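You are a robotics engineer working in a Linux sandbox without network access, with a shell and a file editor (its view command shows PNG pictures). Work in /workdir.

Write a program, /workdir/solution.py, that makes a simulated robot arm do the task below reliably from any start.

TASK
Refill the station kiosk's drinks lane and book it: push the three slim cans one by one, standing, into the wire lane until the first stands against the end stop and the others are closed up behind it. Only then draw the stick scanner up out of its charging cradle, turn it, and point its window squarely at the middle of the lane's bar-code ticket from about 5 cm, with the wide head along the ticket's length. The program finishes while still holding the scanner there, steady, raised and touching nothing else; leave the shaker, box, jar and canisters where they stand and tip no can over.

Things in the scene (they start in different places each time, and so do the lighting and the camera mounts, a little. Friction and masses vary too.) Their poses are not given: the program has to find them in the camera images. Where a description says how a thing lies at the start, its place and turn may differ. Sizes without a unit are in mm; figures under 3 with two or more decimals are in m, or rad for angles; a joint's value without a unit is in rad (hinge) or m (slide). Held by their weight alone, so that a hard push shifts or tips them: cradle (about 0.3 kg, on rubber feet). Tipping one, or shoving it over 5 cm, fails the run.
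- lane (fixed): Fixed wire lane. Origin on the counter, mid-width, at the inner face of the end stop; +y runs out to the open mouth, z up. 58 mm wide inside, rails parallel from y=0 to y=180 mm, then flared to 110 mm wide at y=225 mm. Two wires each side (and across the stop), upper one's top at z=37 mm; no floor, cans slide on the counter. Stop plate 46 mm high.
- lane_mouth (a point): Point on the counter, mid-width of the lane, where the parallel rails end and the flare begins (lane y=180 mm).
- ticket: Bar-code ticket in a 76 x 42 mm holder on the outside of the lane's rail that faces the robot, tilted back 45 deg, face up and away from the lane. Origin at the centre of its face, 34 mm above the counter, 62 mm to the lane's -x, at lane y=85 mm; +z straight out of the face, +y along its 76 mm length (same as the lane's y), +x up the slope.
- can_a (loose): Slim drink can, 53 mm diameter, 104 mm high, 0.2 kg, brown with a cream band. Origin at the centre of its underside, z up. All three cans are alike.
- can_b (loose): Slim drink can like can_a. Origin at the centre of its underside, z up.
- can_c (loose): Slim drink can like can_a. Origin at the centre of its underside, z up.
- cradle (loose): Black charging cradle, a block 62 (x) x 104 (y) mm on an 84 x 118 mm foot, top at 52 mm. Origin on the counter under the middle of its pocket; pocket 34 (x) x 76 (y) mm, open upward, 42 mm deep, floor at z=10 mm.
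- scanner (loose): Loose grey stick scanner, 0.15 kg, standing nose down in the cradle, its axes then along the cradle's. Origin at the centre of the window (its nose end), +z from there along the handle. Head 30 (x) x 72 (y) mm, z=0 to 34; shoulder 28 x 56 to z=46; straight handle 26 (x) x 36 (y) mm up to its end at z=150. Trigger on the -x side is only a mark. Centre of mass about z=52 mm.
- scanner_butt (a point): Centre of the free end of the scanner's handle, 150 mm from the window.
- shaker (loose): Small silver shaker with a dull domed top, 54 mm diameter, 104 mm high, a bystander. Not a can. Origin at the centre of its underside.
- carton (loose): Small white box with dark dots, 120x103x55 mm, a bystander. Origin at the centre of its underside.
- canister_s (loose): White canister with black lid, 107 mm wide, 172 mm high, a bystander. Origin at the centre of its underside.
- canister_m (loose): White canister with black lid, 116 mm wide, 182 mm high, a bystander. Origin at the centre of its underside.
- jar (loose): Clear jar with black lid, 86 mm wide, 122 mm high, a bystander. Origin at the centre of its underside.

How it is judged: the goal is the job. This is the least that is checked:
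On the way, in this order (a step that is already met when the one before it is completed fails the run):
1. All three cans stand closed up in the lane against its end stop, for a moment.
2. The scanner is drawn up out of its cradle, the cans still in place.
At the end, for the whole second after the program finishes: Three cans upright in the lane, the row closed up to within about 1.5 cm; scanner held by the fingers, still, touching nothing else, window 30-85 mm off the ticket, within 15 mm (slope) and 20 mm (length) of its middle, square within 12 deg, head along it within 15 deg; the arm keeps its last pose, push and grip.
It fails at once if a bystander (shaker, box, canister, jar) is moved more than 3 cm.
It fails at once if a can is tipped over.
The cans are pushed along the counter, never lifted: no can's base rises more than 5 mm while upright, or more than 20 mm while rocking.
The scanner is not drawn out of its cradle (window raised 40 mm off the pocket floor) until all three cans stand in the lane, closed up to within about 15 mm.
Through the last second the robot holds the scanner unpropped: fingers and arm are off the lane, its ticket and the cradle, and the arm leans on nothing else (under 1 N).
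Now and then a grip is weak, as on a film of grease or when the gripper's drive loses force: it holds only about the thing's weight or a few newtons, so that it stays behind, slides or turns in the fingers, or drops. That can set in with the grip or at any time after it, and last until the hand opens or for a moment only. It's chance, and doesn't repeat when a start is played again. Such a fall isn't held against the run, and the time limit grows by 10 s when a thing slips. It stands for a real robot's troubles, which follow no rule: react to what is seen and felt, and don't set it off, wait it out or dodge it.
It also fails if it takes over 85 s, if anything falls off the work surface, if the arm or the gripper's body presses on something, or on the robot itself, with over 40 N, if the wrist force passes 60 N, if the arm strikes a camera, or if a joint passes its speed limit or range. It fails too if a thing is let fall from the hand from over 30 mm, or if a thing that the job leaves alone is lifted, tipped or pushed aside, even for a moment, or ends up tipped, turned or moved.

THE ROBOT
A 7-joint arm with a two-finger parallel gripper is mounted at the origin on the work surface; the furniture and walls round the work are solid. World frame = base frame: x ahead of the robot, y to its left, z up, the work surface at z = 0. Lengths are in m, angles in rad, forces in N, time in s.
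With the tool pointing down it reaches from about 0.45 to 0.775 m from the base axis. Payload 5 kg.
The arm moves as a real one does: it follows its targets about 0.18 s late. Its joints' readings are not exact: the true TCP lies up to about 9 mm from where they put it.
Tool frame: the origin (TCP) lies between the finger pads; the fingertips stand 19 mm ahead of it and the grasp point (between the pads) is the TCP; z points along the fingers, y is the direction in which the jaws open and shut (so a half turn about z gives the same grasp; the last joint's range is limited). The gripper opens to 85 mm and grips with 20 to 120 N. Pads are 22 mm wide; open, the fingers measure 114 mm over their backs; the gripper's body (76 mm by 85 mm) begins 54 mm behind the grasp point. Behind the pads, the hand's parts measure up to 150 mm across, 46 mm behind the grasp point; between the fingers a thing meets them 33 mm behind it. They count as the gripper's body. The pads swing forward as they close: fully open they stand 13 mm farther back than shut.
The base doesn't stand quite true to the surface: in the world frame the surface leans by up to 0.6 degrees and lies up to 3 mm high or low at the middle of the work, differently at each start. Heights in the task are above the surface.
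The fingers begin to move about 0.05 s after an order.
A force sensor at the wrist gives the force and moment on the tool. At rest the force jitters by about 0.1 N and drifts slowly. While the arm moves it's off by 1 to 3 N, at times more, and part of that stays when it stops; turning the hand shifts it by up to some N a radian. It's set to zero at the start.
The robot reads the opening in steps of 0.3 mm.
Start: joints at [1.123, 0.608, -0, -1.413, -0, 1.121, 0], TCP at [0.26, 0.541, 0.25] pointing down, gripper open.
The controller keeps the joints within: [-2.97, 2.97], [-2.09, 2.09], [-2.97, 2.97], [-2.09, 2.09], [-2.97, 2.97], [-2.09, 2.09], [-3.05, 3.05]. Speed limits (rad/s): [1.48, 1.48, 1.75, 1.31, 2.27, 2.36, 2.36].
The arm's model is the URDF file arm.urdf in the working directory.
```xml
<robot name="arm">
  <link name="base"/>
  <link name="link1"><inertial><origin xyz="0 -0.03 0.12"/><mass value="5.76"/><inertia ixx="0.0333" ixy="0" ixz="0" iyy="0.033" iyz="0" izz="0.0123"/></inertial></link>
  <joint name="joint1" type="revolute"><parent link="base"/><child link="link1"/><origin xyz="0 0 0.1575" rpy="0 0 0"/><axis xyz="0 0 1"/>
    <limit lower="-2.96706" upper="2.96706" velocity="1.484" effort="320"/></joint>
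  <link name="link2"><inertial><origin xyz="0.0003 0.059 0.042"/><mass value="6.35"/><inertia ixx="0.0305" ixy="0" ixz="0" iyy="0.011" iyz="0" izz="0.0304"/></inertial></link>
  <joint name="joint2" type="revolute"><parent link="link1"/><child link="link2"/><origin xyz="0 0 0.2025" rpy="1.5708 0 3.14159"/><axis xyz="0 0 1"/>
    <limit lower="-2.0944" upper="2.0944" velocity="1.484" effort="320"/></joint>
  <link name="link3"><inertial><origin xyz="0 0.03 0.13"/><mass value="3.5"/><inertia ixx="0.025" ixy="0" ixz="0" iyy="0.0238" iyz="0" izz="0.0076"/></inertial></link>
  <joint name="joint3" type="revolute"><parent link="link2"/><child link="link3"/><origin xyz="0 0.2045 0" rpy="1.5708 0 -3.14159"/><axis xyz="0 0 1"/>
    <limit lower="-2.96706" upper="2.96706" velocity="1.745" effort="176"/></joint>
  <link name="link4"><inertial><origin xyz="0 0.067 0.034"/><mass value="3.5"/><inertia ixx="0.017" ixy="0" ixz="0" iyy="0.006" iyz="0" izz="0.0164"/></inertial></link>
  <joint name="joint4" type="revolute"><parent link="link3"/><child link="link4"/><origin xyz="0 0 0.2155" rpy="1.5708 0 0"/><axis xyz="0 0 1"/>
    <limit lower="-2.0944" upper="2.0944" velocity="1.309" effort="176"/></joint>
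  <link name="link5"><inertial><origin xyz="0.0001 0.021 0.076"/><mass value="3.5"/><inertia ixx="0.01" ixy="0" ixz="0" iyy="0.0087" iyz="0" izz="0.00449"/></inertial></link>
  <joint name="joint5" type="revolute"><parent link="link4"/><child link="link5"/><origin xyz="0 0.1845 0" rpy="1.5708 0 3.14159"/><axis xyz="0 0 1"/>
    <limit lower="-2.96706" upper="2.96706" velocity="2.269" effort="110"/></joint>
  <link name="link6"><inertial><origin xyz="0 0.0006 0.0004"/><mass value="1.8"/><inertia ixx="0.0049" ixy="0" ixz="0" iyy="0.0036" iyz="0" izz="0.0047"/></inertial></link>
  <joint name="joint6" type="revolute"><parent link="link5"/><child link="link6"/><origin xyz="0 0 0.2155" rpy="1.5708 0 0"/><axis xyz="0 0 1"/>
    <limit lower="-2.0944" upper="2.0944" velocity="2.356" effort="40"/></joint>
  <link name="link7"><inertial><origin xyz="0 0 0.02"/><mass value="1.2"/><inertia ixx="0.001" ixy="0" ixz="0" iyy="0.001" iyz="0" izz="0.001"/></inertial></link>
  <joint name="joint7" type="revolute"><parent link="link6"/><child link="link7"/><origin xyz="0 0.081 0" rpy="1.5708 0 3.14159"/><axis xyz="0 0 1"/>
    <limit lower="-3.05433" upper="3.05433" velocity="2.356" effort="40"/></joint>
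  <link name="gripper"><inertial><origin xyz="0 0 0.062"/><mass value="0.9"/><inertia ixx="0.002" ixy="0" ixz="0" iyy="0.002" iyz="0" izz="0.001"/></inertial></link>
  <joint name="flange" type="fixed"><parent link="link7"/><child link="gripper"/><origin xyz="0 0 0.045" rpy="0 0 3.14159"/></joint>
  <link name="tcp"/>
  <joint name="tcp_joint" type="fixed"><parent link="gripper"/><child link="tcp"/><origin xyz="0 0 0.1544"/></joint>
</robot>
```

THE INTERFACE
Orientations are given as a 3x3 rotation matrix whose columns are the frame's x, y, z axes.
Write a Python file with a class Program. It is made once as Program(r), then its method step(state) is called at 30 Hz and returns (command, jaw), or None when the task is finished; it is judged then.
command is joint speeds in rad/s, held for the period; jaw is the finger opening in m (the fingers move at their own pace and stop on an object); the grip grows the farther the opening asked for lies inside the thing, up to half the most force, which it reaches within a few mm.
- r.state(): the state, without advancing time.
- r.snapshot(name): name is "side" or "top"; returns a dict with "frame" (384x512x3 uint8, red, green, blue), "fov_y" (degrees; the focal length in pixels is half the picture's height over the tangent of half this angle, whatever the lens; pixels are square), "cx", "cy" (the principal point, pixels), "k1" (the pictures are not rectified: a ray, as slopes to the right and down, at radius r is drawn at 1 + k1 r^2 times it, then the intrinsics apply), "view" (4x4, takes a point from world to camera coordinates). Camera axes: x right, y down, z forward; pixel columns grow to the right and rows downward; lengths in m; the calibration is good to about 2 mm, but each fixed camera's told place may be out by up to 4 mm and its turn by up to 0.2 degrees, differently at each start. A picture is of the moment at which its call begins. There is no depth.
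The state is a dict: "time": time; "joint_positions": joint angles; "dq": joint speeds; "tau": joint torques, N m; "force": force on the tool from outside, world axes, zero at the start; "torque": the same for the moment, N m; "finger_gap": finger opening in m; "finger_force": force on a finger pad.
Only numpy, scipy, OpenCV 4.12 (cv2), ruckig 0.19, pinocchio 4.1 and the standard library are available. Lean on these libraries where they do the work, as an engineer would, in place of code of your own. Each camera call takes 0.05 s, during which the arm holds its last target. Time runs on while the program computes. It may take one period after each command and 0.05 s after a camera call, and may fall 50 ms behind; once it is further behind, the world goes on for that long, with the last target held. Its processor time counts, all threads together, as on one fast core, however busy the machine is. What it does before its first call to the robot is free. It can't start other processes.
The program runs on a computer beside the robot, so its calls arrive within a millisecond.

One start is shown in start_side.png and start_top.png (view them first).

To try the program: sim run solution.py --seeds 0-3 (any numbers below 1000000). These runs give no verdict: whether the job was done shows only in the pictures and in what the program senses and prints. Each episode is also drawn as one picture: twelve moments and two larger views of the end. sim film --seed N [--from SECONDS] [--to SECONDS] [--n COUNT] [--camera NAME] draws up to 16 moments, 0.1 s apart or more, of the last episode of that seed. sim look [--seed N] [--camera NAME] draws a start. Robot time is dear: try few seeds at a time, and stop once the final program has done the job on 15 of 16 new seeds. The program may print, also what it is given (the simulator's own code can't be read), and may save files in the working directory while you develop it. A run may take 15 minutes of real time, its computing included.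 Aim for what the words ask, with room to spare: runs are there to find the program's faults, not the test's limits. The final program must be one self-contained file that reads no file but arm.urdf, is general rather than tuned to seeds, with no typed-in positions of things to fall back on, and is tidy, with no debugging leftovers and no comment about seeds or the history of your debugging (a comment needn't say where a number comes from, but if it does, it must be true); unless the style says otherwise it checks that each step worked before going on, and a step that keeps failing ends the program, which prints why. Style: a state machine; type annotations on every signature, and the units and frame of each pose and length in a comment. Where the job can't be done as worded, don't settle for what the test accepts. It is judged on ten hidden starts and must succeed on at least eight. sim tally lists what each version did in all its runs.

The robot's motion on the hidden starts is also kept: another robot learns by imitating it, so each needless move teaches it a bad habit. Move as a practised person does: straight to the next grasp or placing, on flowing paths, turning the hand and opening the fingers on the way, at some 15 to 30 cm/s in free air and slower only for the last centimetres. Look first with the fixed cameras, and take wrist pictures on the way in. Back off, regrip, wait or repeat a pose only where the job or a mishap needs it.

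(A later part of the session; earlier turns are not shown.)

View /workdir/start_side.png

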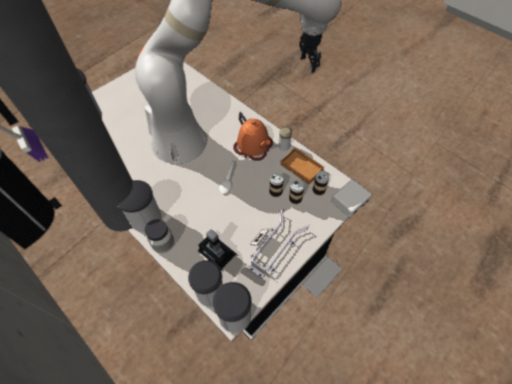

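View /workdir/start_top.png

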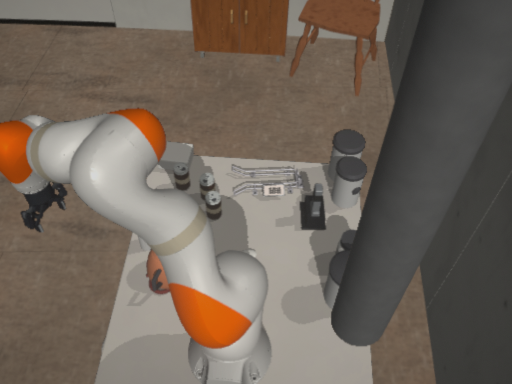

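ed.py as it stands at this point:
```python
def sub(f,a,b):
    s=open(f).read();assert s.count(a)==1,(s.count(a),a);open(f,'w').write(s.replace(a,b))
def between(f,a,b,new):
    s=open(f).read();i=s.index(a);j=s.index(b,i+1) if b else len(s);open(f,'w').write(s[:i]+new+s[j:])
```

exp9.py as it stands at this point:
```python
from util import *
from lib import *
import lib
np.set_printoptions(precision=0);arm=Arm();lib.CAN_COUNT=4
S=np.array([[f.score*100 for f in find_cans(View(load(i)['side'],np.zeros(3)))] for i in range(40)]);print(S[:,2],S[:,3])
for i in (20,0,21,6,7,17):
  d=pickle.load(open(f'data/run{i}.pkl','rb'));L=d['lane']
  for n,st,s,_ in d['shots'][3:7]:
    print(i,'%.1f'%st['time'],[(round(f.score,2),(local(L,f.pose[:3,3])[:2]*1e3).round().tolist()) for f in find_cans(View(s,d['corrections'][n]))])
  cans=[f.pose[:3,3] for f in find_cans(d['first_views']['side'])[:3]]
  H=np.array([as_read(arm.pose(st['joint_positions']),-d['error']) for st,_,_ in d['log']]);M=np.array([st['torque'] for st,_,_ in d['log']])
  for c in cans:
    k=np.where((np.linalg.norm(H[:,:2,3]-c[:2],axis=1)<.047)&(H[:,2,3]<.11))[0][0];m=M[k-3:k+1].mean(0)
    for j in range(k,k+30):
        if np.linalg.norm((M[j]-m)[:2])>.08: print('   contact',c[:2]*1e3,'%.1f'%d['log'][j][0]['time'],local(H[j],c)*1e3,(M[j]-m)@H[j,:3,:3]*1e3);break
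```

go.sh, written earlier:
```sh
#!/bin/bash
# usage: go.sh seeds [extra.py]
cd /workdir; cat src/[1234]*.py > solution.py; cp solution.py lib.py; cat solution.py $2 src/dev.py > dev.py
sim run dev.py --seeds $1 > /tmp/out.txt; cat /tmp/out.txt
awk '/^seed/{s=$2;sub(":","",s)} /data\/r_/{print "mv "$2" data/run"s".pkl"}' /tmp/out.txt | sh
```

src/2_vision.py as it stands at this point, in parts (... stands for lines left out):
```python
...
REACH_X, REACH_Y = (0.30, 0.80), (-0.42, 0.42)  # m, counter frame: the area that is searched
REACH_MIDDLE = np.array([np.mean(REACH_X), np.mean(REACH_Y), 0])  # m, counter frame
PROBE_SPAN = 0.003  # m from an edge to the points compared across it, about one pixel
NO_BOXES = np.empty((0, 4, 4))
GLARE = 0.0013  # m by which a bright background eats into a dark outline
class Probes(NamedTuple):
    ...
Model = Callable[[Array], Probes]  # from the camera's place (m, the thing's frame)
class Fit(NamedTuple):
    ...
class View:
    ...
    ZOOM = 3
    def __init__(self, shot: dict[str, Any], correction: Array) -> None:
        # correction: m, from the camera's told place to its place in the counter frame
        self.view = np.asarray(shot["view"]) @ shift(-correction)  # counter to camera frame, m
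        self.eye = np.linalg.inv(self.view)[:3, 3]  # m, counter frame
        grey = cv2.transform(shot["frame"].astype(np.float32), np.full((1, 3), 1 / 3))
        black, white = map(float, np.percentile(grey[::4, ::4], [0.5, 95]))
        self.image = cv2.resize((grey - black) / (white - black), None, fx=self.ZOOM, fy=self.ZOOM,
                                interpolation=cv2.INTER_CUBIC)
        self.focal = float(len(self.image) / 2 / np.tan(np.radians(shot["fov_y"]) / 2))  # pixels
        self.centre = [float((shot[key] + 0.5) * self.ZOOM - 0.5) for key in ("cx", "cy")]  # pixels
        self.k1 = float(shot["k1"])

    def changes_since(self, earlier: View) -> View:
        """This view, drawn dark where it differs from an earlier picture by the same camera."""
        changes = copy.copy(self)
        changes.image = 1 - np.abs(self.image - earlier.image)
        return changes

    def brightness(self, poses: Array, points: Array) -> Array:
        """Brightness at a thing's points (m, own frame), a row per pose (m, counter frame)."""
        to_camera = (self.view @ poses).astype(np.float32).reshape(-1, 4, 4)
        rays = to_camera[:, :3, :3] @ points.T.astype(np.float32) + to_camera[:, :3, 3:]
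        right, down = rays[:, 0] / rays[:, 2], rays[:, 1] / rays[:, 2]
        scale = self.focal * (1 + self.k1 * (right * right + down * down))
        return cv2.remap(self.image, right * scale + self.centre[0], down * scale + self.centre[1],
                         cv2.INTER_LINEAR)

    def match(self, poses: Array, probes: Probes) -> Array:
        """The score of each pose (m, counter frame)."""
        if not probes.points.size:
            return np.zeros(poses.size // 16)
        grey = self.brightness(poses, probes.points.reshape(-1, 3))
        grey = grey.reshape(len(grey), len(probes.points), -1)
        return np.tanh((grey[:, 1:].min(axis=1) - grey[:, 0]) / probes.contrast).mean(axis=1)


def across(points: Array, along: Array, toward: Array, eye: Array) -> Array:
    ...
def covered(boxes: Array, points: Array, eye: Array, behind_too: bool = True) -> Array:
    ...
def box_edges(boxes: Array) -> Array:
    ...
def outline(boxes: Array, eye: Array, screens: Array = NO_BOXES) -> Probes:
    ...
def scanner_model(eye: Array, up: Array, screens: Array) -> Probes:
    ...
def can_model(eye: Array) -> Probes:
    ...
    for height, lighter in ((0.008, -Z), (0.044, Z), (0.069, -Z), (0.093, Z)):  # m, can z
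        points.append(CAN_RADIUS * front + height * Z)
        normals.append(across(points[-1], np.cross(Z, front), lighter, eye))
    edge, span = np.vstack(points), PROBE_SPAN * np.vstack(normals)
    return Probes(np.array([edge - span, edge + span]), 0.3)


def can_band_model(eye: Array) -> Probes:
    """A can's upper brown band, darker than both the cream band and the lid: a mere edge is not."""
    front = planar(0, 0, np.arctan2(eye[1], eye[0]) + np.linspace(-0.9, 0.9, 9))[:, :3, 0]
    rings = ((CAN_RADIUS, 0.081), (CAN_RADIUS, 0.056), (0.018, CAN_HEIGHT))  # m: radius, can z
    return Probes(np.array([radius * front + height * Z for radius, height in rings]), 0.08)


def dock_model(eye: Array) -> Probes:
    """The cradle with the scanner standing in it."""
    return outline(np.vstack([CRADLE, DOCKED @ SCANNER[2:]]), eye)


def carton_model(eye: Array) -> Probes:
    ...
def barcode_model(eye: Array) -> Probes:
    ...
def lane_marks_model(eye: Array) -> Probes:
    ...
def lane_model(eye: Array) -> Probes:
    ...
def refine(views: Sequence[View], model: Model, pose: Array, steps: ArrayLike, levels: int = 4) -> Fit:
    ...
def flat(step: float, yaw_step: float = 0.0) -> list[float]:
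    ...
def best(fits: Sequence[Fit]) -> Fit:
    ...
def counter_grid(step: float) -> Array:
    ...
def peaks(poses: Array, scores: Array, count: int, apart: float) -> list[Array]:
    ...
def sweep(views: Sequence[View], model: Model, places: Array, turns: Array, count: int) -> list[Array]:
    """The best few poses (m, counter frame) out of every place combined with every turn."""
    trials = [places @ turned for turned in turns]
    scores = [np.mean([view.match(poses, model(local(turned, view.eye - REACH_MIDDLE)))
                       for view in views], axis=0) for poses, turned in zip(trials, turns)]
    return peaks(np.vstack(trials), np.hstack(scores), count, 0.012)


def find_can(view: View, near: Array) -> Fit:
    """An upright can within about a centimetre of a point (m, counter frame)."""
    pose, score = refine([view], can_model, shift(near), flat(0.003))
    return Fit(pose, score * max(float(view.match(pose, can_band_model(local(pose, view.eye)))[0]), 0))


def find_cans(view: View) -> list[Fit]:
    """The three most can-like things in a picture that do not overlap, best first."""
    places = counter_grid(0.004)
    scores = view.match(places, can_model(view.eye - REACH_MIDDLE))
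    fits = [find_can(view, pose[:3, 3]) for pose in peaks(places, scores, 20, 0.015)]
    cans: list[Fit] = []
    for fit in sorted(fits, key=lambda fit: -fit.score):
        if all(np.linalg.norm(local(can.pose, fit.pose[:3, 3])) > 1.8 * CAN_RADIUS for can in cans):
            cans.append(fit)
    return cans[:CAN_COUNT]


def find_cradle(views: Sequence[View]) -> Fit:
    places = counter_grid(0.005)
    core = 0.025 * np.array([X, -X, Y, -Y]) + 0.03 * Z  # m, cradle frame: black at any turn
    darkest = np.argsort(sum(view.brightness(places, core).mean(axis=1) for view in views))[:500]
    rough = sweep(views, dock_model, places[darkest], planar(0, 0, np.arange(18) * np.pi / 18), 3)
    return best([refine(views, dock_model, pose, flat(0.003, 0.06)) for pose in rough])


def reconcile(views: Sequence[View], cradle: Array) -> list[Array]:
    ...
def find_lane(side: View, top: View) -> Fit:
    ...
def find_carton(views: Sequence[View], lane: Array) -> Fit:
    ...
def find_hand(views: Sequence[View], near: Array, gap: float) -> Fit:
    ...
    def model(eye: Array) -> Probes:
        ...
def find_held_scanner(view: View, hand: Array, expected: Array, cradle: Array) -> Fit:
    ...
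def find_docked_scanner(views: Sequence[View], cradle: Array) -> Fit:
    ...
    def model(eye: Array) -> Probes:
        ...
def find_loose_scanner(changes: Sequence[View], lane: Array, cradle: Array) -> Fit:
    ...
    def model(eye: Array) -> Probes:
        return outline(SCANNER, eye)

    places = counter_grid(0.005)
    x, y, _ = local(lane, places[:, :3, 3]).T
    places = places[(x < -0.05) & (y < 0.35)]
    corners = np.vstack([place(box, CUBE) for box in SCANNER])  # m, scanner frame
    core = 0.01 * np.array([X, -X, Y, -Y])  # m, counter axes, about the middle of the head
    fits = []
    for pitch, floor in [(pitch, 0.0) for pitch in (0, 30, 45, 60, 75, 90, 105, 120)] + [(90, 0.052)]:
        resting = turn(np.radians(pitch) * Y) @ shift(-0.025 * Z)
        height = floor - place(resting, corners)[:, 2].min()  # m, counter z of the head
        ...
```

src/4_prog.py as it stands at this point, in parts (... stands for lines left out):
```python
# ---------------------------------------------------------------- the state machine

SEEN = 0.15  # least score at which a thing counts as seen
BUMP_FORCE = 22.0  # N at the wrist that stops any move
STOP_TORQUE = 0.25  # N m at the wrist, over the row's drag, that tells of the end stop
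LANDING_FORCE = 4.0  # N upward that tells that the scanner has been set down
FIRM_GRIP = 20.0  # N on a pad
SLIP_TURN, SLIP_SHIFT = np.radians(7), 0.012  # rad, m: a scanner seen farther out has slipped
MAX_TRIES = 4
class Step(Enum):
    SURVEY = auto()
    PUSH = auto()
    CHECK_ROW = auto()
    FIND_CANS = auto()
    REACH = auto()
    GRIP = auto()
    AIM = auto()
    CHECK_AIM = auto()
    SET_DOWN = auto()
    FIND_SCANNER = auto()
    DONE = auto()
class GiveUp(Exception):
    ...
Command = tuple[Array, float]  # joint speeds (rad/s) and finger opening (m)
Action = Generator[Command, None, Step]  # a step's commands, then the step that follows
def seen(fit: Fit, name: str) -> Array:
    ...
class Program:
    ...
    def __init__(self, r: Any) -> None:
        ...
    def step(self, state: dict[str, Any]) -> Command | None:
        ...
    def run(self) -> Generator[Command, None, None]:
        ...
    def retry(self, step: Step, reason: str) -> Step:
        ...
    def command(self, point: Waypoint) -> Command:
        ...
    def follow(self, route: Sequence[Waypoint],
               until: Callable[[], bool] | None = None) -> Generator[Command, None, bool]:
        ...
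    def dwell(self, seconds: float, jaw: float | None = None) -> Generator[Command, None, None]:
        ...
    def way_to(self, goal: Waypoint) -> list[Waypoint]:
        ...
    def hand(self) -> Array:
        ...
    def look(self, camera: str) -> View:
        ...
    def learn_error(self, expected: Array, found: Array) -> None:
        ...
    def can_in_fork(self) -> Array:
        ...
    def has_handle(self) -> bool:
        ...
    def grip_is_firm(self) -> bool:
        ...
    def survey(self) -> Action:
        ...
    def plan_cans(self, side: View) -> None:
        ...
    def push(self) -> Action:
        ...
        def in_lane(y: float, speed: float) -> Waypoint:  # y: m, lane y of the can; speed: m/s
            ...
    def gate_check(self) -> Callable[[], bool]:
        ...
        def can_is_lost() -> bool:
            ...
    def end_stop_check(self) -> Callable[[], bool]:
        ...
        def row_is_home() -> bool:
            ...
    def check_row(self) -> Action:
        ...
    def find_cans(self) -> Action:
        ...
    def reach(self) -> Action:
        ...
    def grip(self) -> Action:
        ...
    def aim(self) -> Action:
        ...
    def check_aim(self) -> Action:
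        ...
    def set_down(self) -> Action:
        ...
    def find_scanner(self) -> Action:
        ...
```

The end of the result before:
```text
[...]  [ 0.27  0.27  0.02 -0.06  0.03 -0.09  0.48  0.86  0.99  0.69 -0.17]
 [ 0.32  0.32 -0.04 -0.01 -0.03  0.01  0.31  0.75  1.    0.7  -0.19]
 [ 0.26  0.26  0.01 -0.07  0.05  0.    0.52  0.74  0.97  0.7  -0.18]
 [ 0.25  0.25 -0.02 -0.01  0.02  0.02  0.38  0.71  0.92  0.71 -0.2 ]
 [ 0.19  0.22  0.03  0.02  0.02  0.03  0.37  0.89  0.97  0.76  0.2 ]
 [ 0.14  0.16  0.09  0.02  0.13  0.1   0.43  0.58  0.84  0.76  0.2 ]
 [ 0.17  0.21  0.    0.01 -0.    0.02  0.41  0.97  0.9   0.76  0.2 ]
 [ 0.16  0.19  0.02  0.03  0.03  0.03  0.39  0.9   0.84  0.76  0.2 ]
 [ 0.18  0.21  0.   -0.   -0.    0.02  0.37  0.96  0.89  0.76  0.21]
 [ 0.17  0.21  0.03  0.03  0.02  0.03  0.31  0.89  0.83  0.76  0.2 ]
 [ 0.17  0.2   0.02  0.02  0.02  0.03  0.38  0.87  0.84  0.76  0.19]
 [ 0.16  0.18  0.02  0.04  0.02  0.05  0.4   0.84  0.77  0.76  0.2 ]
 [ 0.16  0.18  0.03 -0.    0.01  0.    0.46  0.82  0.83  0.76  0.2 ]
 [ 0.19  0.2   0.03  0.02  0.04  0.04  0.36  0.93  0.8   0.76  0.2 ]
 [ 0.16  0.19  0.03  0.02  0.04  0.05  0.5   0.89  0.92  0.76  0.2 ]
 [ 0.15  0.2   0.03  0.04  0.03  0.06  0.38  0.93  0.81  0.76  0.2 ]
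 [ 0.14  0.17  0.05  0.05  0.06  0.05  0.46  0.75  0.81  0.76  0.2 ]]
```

```bash
cd /workdir; python - <<'E'
from ed import *
f='src/2_vision.py'
between(f,"def can_band_model","def dock_model","")
between(f,"def find_can(","def find_cans",'''def find_can(view: View, near: Array) -> Fit:
    """An upright can close to a point (m, counter frame). Its cream band tells it from look-alikes."""
    pose, score = refine([view], can_model, shift(near), flat(0.003))
    x, y, _ = local(pose, view.eye)
    front = planar(0, 0, np.arctan2(y, x) + np.linspace(-1.1, 1.1, 11))[:, :3, 0]
    red, green, blue = view.sample(view.colours, pose, CAN_RADIUS * front + 0.056 * Z)[0].T.astype(float)
    cream = (1.10 * blue < green) & (green < 1.45 * blue) & (green <= red) & (red < 1.28 * green)
    return Fit(pose, score * min(1.0, 2 * float(cream.mean())))


''')
sub(f,"        self.focal = ","        self.colours = cv2.resize(np.ascontiguousarray(shot[\"frame\"]), None, fx=self.ZOOM, fy=self.ZOOM)\n        self.focal = ")
sub(f,'''    def brightness(self, poses: Array, points: Array) -> Array:
        """Brightness at a thing's''','''    def sample(self, image: Array, poses: Array, points: Array) -> Array:
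        """An image's values at a thing's''')
sub(f,"cv2.remap(self.image,","cv2.remap(image,")
s=open(f).read().replace("self.brightness(","self.sample(self.image, ").replace("view.brightness(","view.sample(view.image, ");open(f,'w').write(s)
sub('src/4_prog.py',"SEEN = 0.15","SEEN = 0.14")
E
cat src/[1234]*.py > lib.py; python exp9.py | grep -v contact
cat > src/fault.py <<'E'


_Q = Program
MODES = {2905845: 'turn', 3381598: 'dropmid', 3471253: 'weakdraw', 3042851: 'dropearly'}
class Program(_Q):
    t0 = None; over = False
    def survey(s):
        yield from super().survey()
        s.mode = MODES[int(abs(s.robot.shots[0][2]['view'][0][3]) * 1e7)]; print(s.mode); s.error = s.error + [.003, 0, 0]
        return Step.REACH
    def step(s, st):
        t = st['time'] - s.t0 if s.t0 else -1
        if not s.over and t > 1.0 and s.mode == 'turn': st = dict(st, finger_force=55.)
        c = super().step(st)
        if c is None or s.over: return c
        if s.t0 is None and c[1] == 0 and st['finger_force'] > 20: s.t0 = st['time']
        if s.t0 and c[1] > .05: s.over = True; return c
        if t > 1.0 and s.mode == 'turn': return c[0], WEAK
        if t > 0.3 and s.mode == 'weakdraw': return c[0], WEAK
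        if s.mode == 'dropmid' and 1.7 < t < 1.95: return c[0], .042
        if s.mode == 'dropearly' and 1.15 < t < 1.4: return c[0], .042
        return c
WEAK = .0356
E
bash go.sh 1-4 src/fault.py;python - <<'E'
import cv2,glob,os,numpy as np
f=sorted(sorted(glob.glob('pics/film*'),key=os.path.getmtime)[-4:]);print(f)
im=[cv2.imread(x) for x in f];cv2.imwrite('/tmp/b.png',np.vstack([np.hstack(im[:2]),np.hstack(im[2:])]))
E
```

View /tmp/b.png

```text
[53. 53. 56. 48. 47. 51. 47. 43. 40. 46. 48. 45. 56. 52. 47. 43. 53. 52. 50. 52. 48. 51. 42. 54. 50. 43. 51. 53. 54. 42. 43. 52. 47. 45. 49. 49. 48. 43. 45.
 44.] [11. 16. 15. 15. 14. 15. 13. 14. 10. 14.  6.  3. 16.  9. 15. 15. 14. 19. 13. 15.  8. 18.  3. 27. 15.  0. 14. 13. 13. 18.  0. 14. 15.  0. 12. 10. 13.  6.  4.
 13.]
20 5.8 [(0.51, [0.0, 138.0]), (0.3, [-212.0, 345.0]), (0.15, [-21.0, 438.0]), (0.06, [-245.0, 542.0])]
20 11.4 [(0.52, [-0.0, 86.0]), (0.34, [-0.0, 141.0]), (0.3, [-212.0, 345.0]), (0.06, [-245.0, 542.0])]
20 13.8 [(0.51, [-0.0, 85.0]), (0.48, [-211.0, 344.0]), (0.32, [1.0, 140.0]), (0.08, [-242.0, 496.0])]
20 18.3 [(0.51, [-0.0, 85.0]), (0.32, [1.0, 140.0]), (0.26, [-57.0, 255.0]), (0.0, [-73.0, 74.0])]
seed 1: ran (2.08 s, 0.68 s of it while the program computed)
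  peaks (forces smoothed over 0.04 s; joint_speed as a share of its limit): {'wrist_N': 0.03, 'joint_speed': 0.0}
  printed:
    error [-0.5 -4.8  3.5]
    Traceback (most recent call last):
      File "/workdir/dev.py", line 1201, in step
        try: c = super().step(st)
                 ~~~~~~~~~~~~^^^^
      File "/workdir/dev.py", line 1166, in step
        if s.mode == 'dropmid' and 1.7 < t < 1.95: return c[0], .042
           ^^^^^^
    AttributeError: 'Program' object has no attribute 'mode'
    
    knocks []
    0.0 data/r_2905845.pkl
seed 2: ran (1.98 s, 0.58 s of it while the program computed)
  peaks (forces smoothed over 0.04 s; joint_speed as a share of its limit): {'wrist_N': 0.06, 'joint_speed': 0.0}
  printed:
    error [ 2.5 -0.5 -0.3]
    Traceback (most recent call last):
      File "/workdir/dev.py", line 1201, in step
        try: c = super().step(st)
                 ~~~~~~~~~~~~^^^^
      File "/workdir/dev.py", line 1166, in step
        if s.mode == 'dropmid' and 1.7 < t < 1.95: return c[0], .042
           ^^^^^^
    AttributeError: 'Program' object has no attribute 'mode'
    
    knocks []
    0.0 data/r_3471253.pkl
seed 3: ran (2.07 s, 0.68 s of it while the program computed)
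  peaks (forces smoothed over 0.04 s; joint_speed as a share of its limit): {'wrist_N': 0.03, 'joint_speed': 0.0}
  printed:
    error [ 3.5 -1.5  4. ]
    Traceback (most recent call last):
      File "/workdir/dev.py", line 1201, in step
        try: c = super().step(st)
                 ~~~~~~~~~~~~^^^^
      File "/workdir/dev.py", line 1166, in step
        if s.mode == 'dropmid' and 1.7 < t < 1.95: return c[0], .042
           ^^^^^^
    AttributeError: 'Program' object has no attribute 'mode'
    
    knocks []
    0.0 data/r_3381598.pkl
seed 4: ran (2.17 s, 0.77 s of it while the program computed)
  peaks (forces smoothed over 0.04 s; joint_speed as a share of its limit): {'wrist_N': 0.03, 'joint_speed': 0.0}
  printed:
    error [ 7.8 -5.7  1.5]
    Traceback (most recent call last):
      File "/workdir/dev.py", line 1201, in step
        try: c = super().step(st)
                 ~~~~~~~~~~~~^^^^
      File "/workdir/dev.py", line 1166, in step
        if s.mode == 'dropmid' and 1.7 < t < 1.95: return c[0], .042
           ^^^^^^
    AttributeError: 'Program' object has no attribute 'mode'
    
    knocks []
    0.0 data/r_3042851.pkl
4 run
['pics/film_45_29.png', 'pics/film_48_0.png', 'pics/film_48_20.png', 'pics/film_48_21.png']
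Traceback (most recent call last):
  File "/workdir/exp9.py", line 10, in <module>
    cans=[f.pose[:3,3] for f in find_cans(d['first_views']['side'])[:3]]
                                ~~~~~~~~~^^^^^^^^^^^^^^^^^^^^^^^^^^
  File "/workdir/lib.py", line 429, in find_cans
    fits = [find_can(view, pose[:3, 3]) for pose in peaks(places, scores, 20, 0.015)]
            ~~~~~~~~^^^^^^^^^^^^^^^^^^^
  File "/workdir/lib.py", line 420, in find_can
    red, green, blue = view.sample(view.colours, pose, CAN_RADIUS * front + 0.056 * Z)[0].T.astype(float)
                                   ^^^^^^^^^^^^
AttributeError: 'View' object has no attribute 'colours'
```

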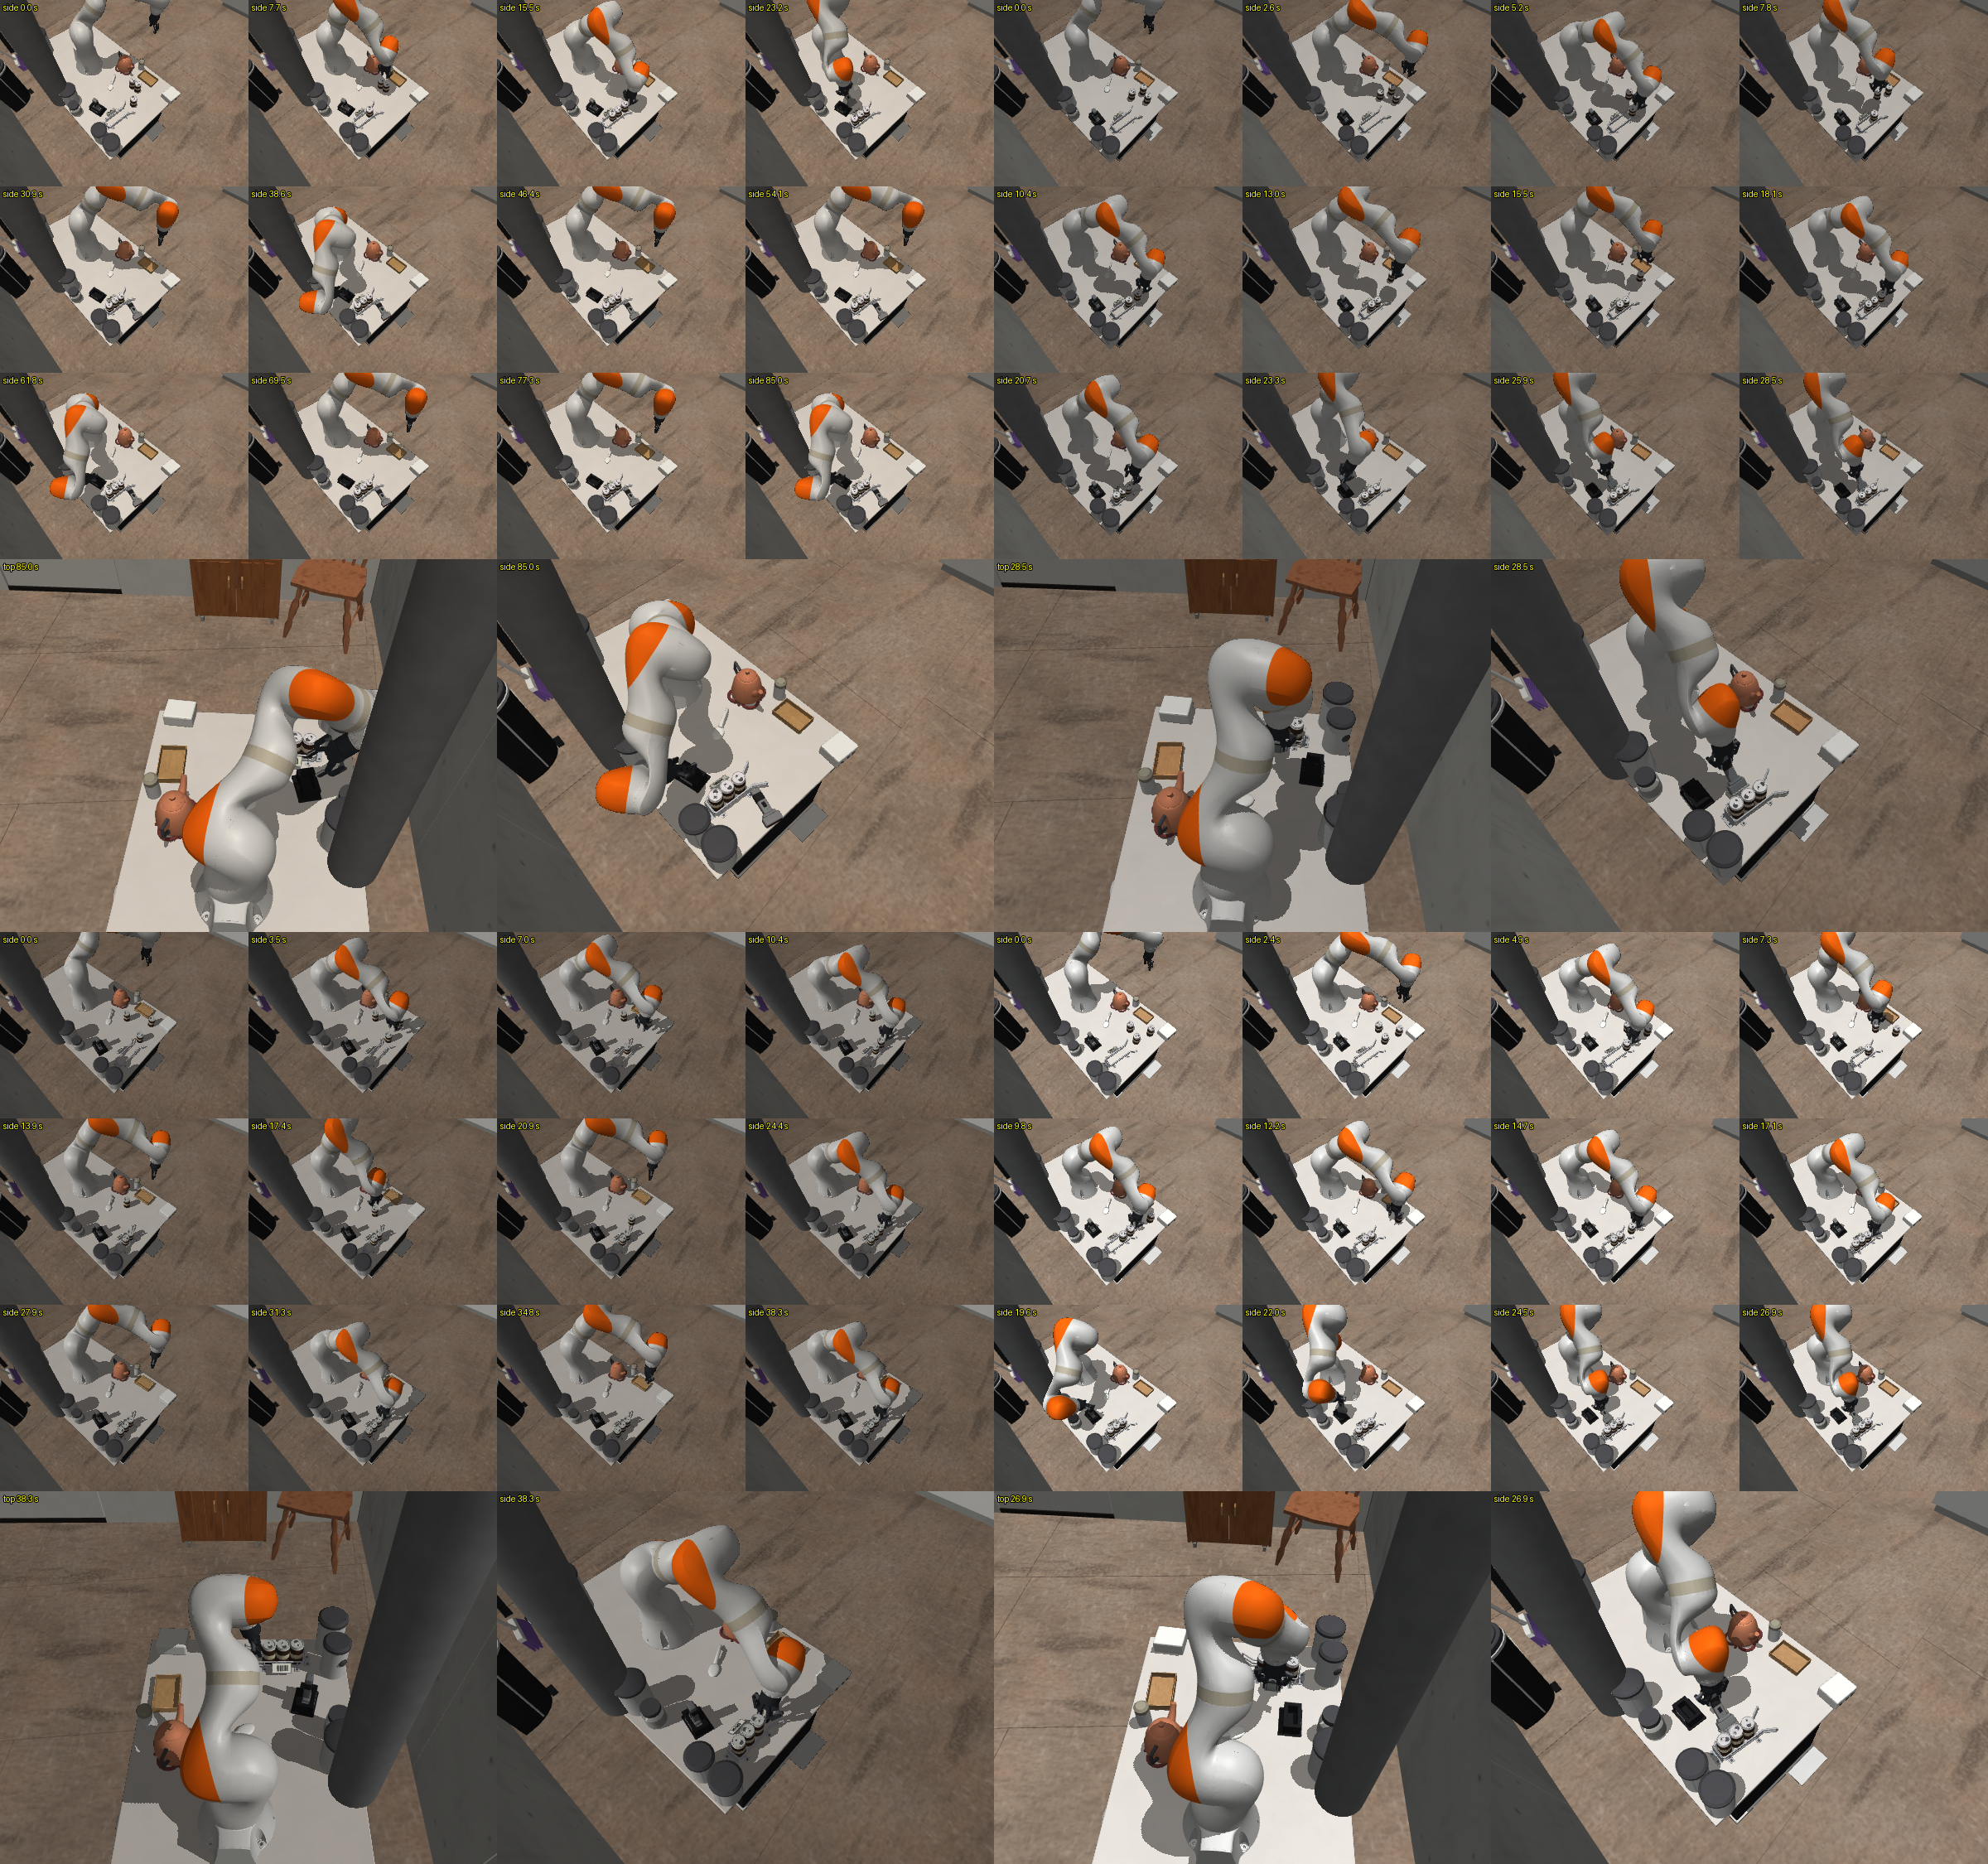

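```bash
cd /workdir; wc -l src/*; sed -i 's/t0 = None; over = False/t0 = None; over = False; mode = ""/' src/fault.py; cat > films.py <<'E'
import cv2,glob,os,sys,numpy as np
f=[sorted(glob.glob(f'pics/film_*_{s}.png'),key=os.path.getmtime)[-1] for s in sys.argv[1:]]
im=[cv2.imread(x) for x in f]
if len(im)%2: im.append(im[0]*0)
cv2.imwrite('/tmp/b.png',np.vstack([np.hstack(im[j:j+2]) for j in range(0,len(im),2)]))
E
bash go.sh 1-4 src/fault.py; python films.py 1 2 3 4
```

View /tmp/b.png

```text
  180 src/1_base.py
  361 src/2_vision.py
  261 src/3_plan.py
  344 src/4_prog.py
   43 src/dev.py
   23 src/fault.py
   11 src/touch.py
 1223 total
seed 1: ran (8.91 s, 0.62 s of it while the program computed)
  peaks (forces smoothed over 0.04 s; joint_speed as a share of its limit): {'wrist_N': 2.61, 'joint_speed': 0.35}
  printed:
    error [-0.5 -4.8  3.5]
    turn
    held 0.45 [ 0. -1.  6.] 0 deg
    Done: the lane is full and the scanner is aimed at its ticket.
    knocks []
    7.6 data/r_2905845.pkl
seed 2: ran (8.59 s, 0.61 s of it while the program computed)
  peaks (forces smoothed over 0.04 s; joint_speed as a share of its limit): {'wrist_N': 3.99, 'joint_speed': 0.31}
  printed:
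    error [ 2.5 -0.5 -0.3]
    weakdraw
    held 0.41 [8.1 3.  2.1] 4 deg
    Done: the lane is full and the scanner is aimed at its ticket.
    knocks []
    7.2 data/r_3471253.pkl
seed 3: ran (24.73 s, 7.35 s of it while the program computed)
  peaks (forces smoothed over 0.04 s; joint_speed as a share of its limit): {'wrist_N': 5.9, 'joint_speed': 0.37}
  printed:
    error [ 3.5 -1.5  4. ]
    dropmid
    6.8 s: the grip gave way or the scanner caught on something; going to SET_DOWN.
    held 0.11 [-0. -3. -2.] 0 deg
    docked 0.14
    loose 0.42 [351.7 -77.2   9.3] [11.  -2.2 99.4]
    17.1 s: the fingers missed the handle; going to FIND_SCANNER.
    docked 0.14
    loose 0.42 [352.6 -77.5   9.3] [11.  -3.2 99.3]
    Giving up in REACH: the scanner lies where no grip lets the arm aim it.
    knocks []
    20.1 data/r_3381598.pkl
seed 4: ran (21.55 s, 4.35 s of it while the program computed)
  peaks (forces smoothed over 0.04 s; joint_speed as a share of its limit): {'wrist_N': 57.73, 'joint_speed': 0.74}
  printed:
    error [ 7.8 -5.7  1.5]
    dropearly
    6.5 s: the grip gave way or the scanner caught on something; going to SET_DOWN.
    held 0.37 [-5.7 -2.  -5.7] 3 deg
    docked 0.16
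    loose 0.73 [547.9 -44.3  -2. ] [ -1.   1. 100.]
    held 0.51 [-8.3 -3.   0.5] 4 deg
    Done: the lane is full and the scanner is aimed at its ticket.
    knocks ['6.7s 8N', '8.9s 68N', '17.9s 19N']
    20.2 data/r_3042851.pkl
seed 1 drawn, picture: /workdir/pics/film_56_1.png
seed 2 drawn, picture: /workdir/pics/film_56_2.png
seed 3 drawn, picture: /workdir/pics/film_56_3.png
seed 4 drawn, picture: /workdir/pics/film_56_4.png
4 run
```

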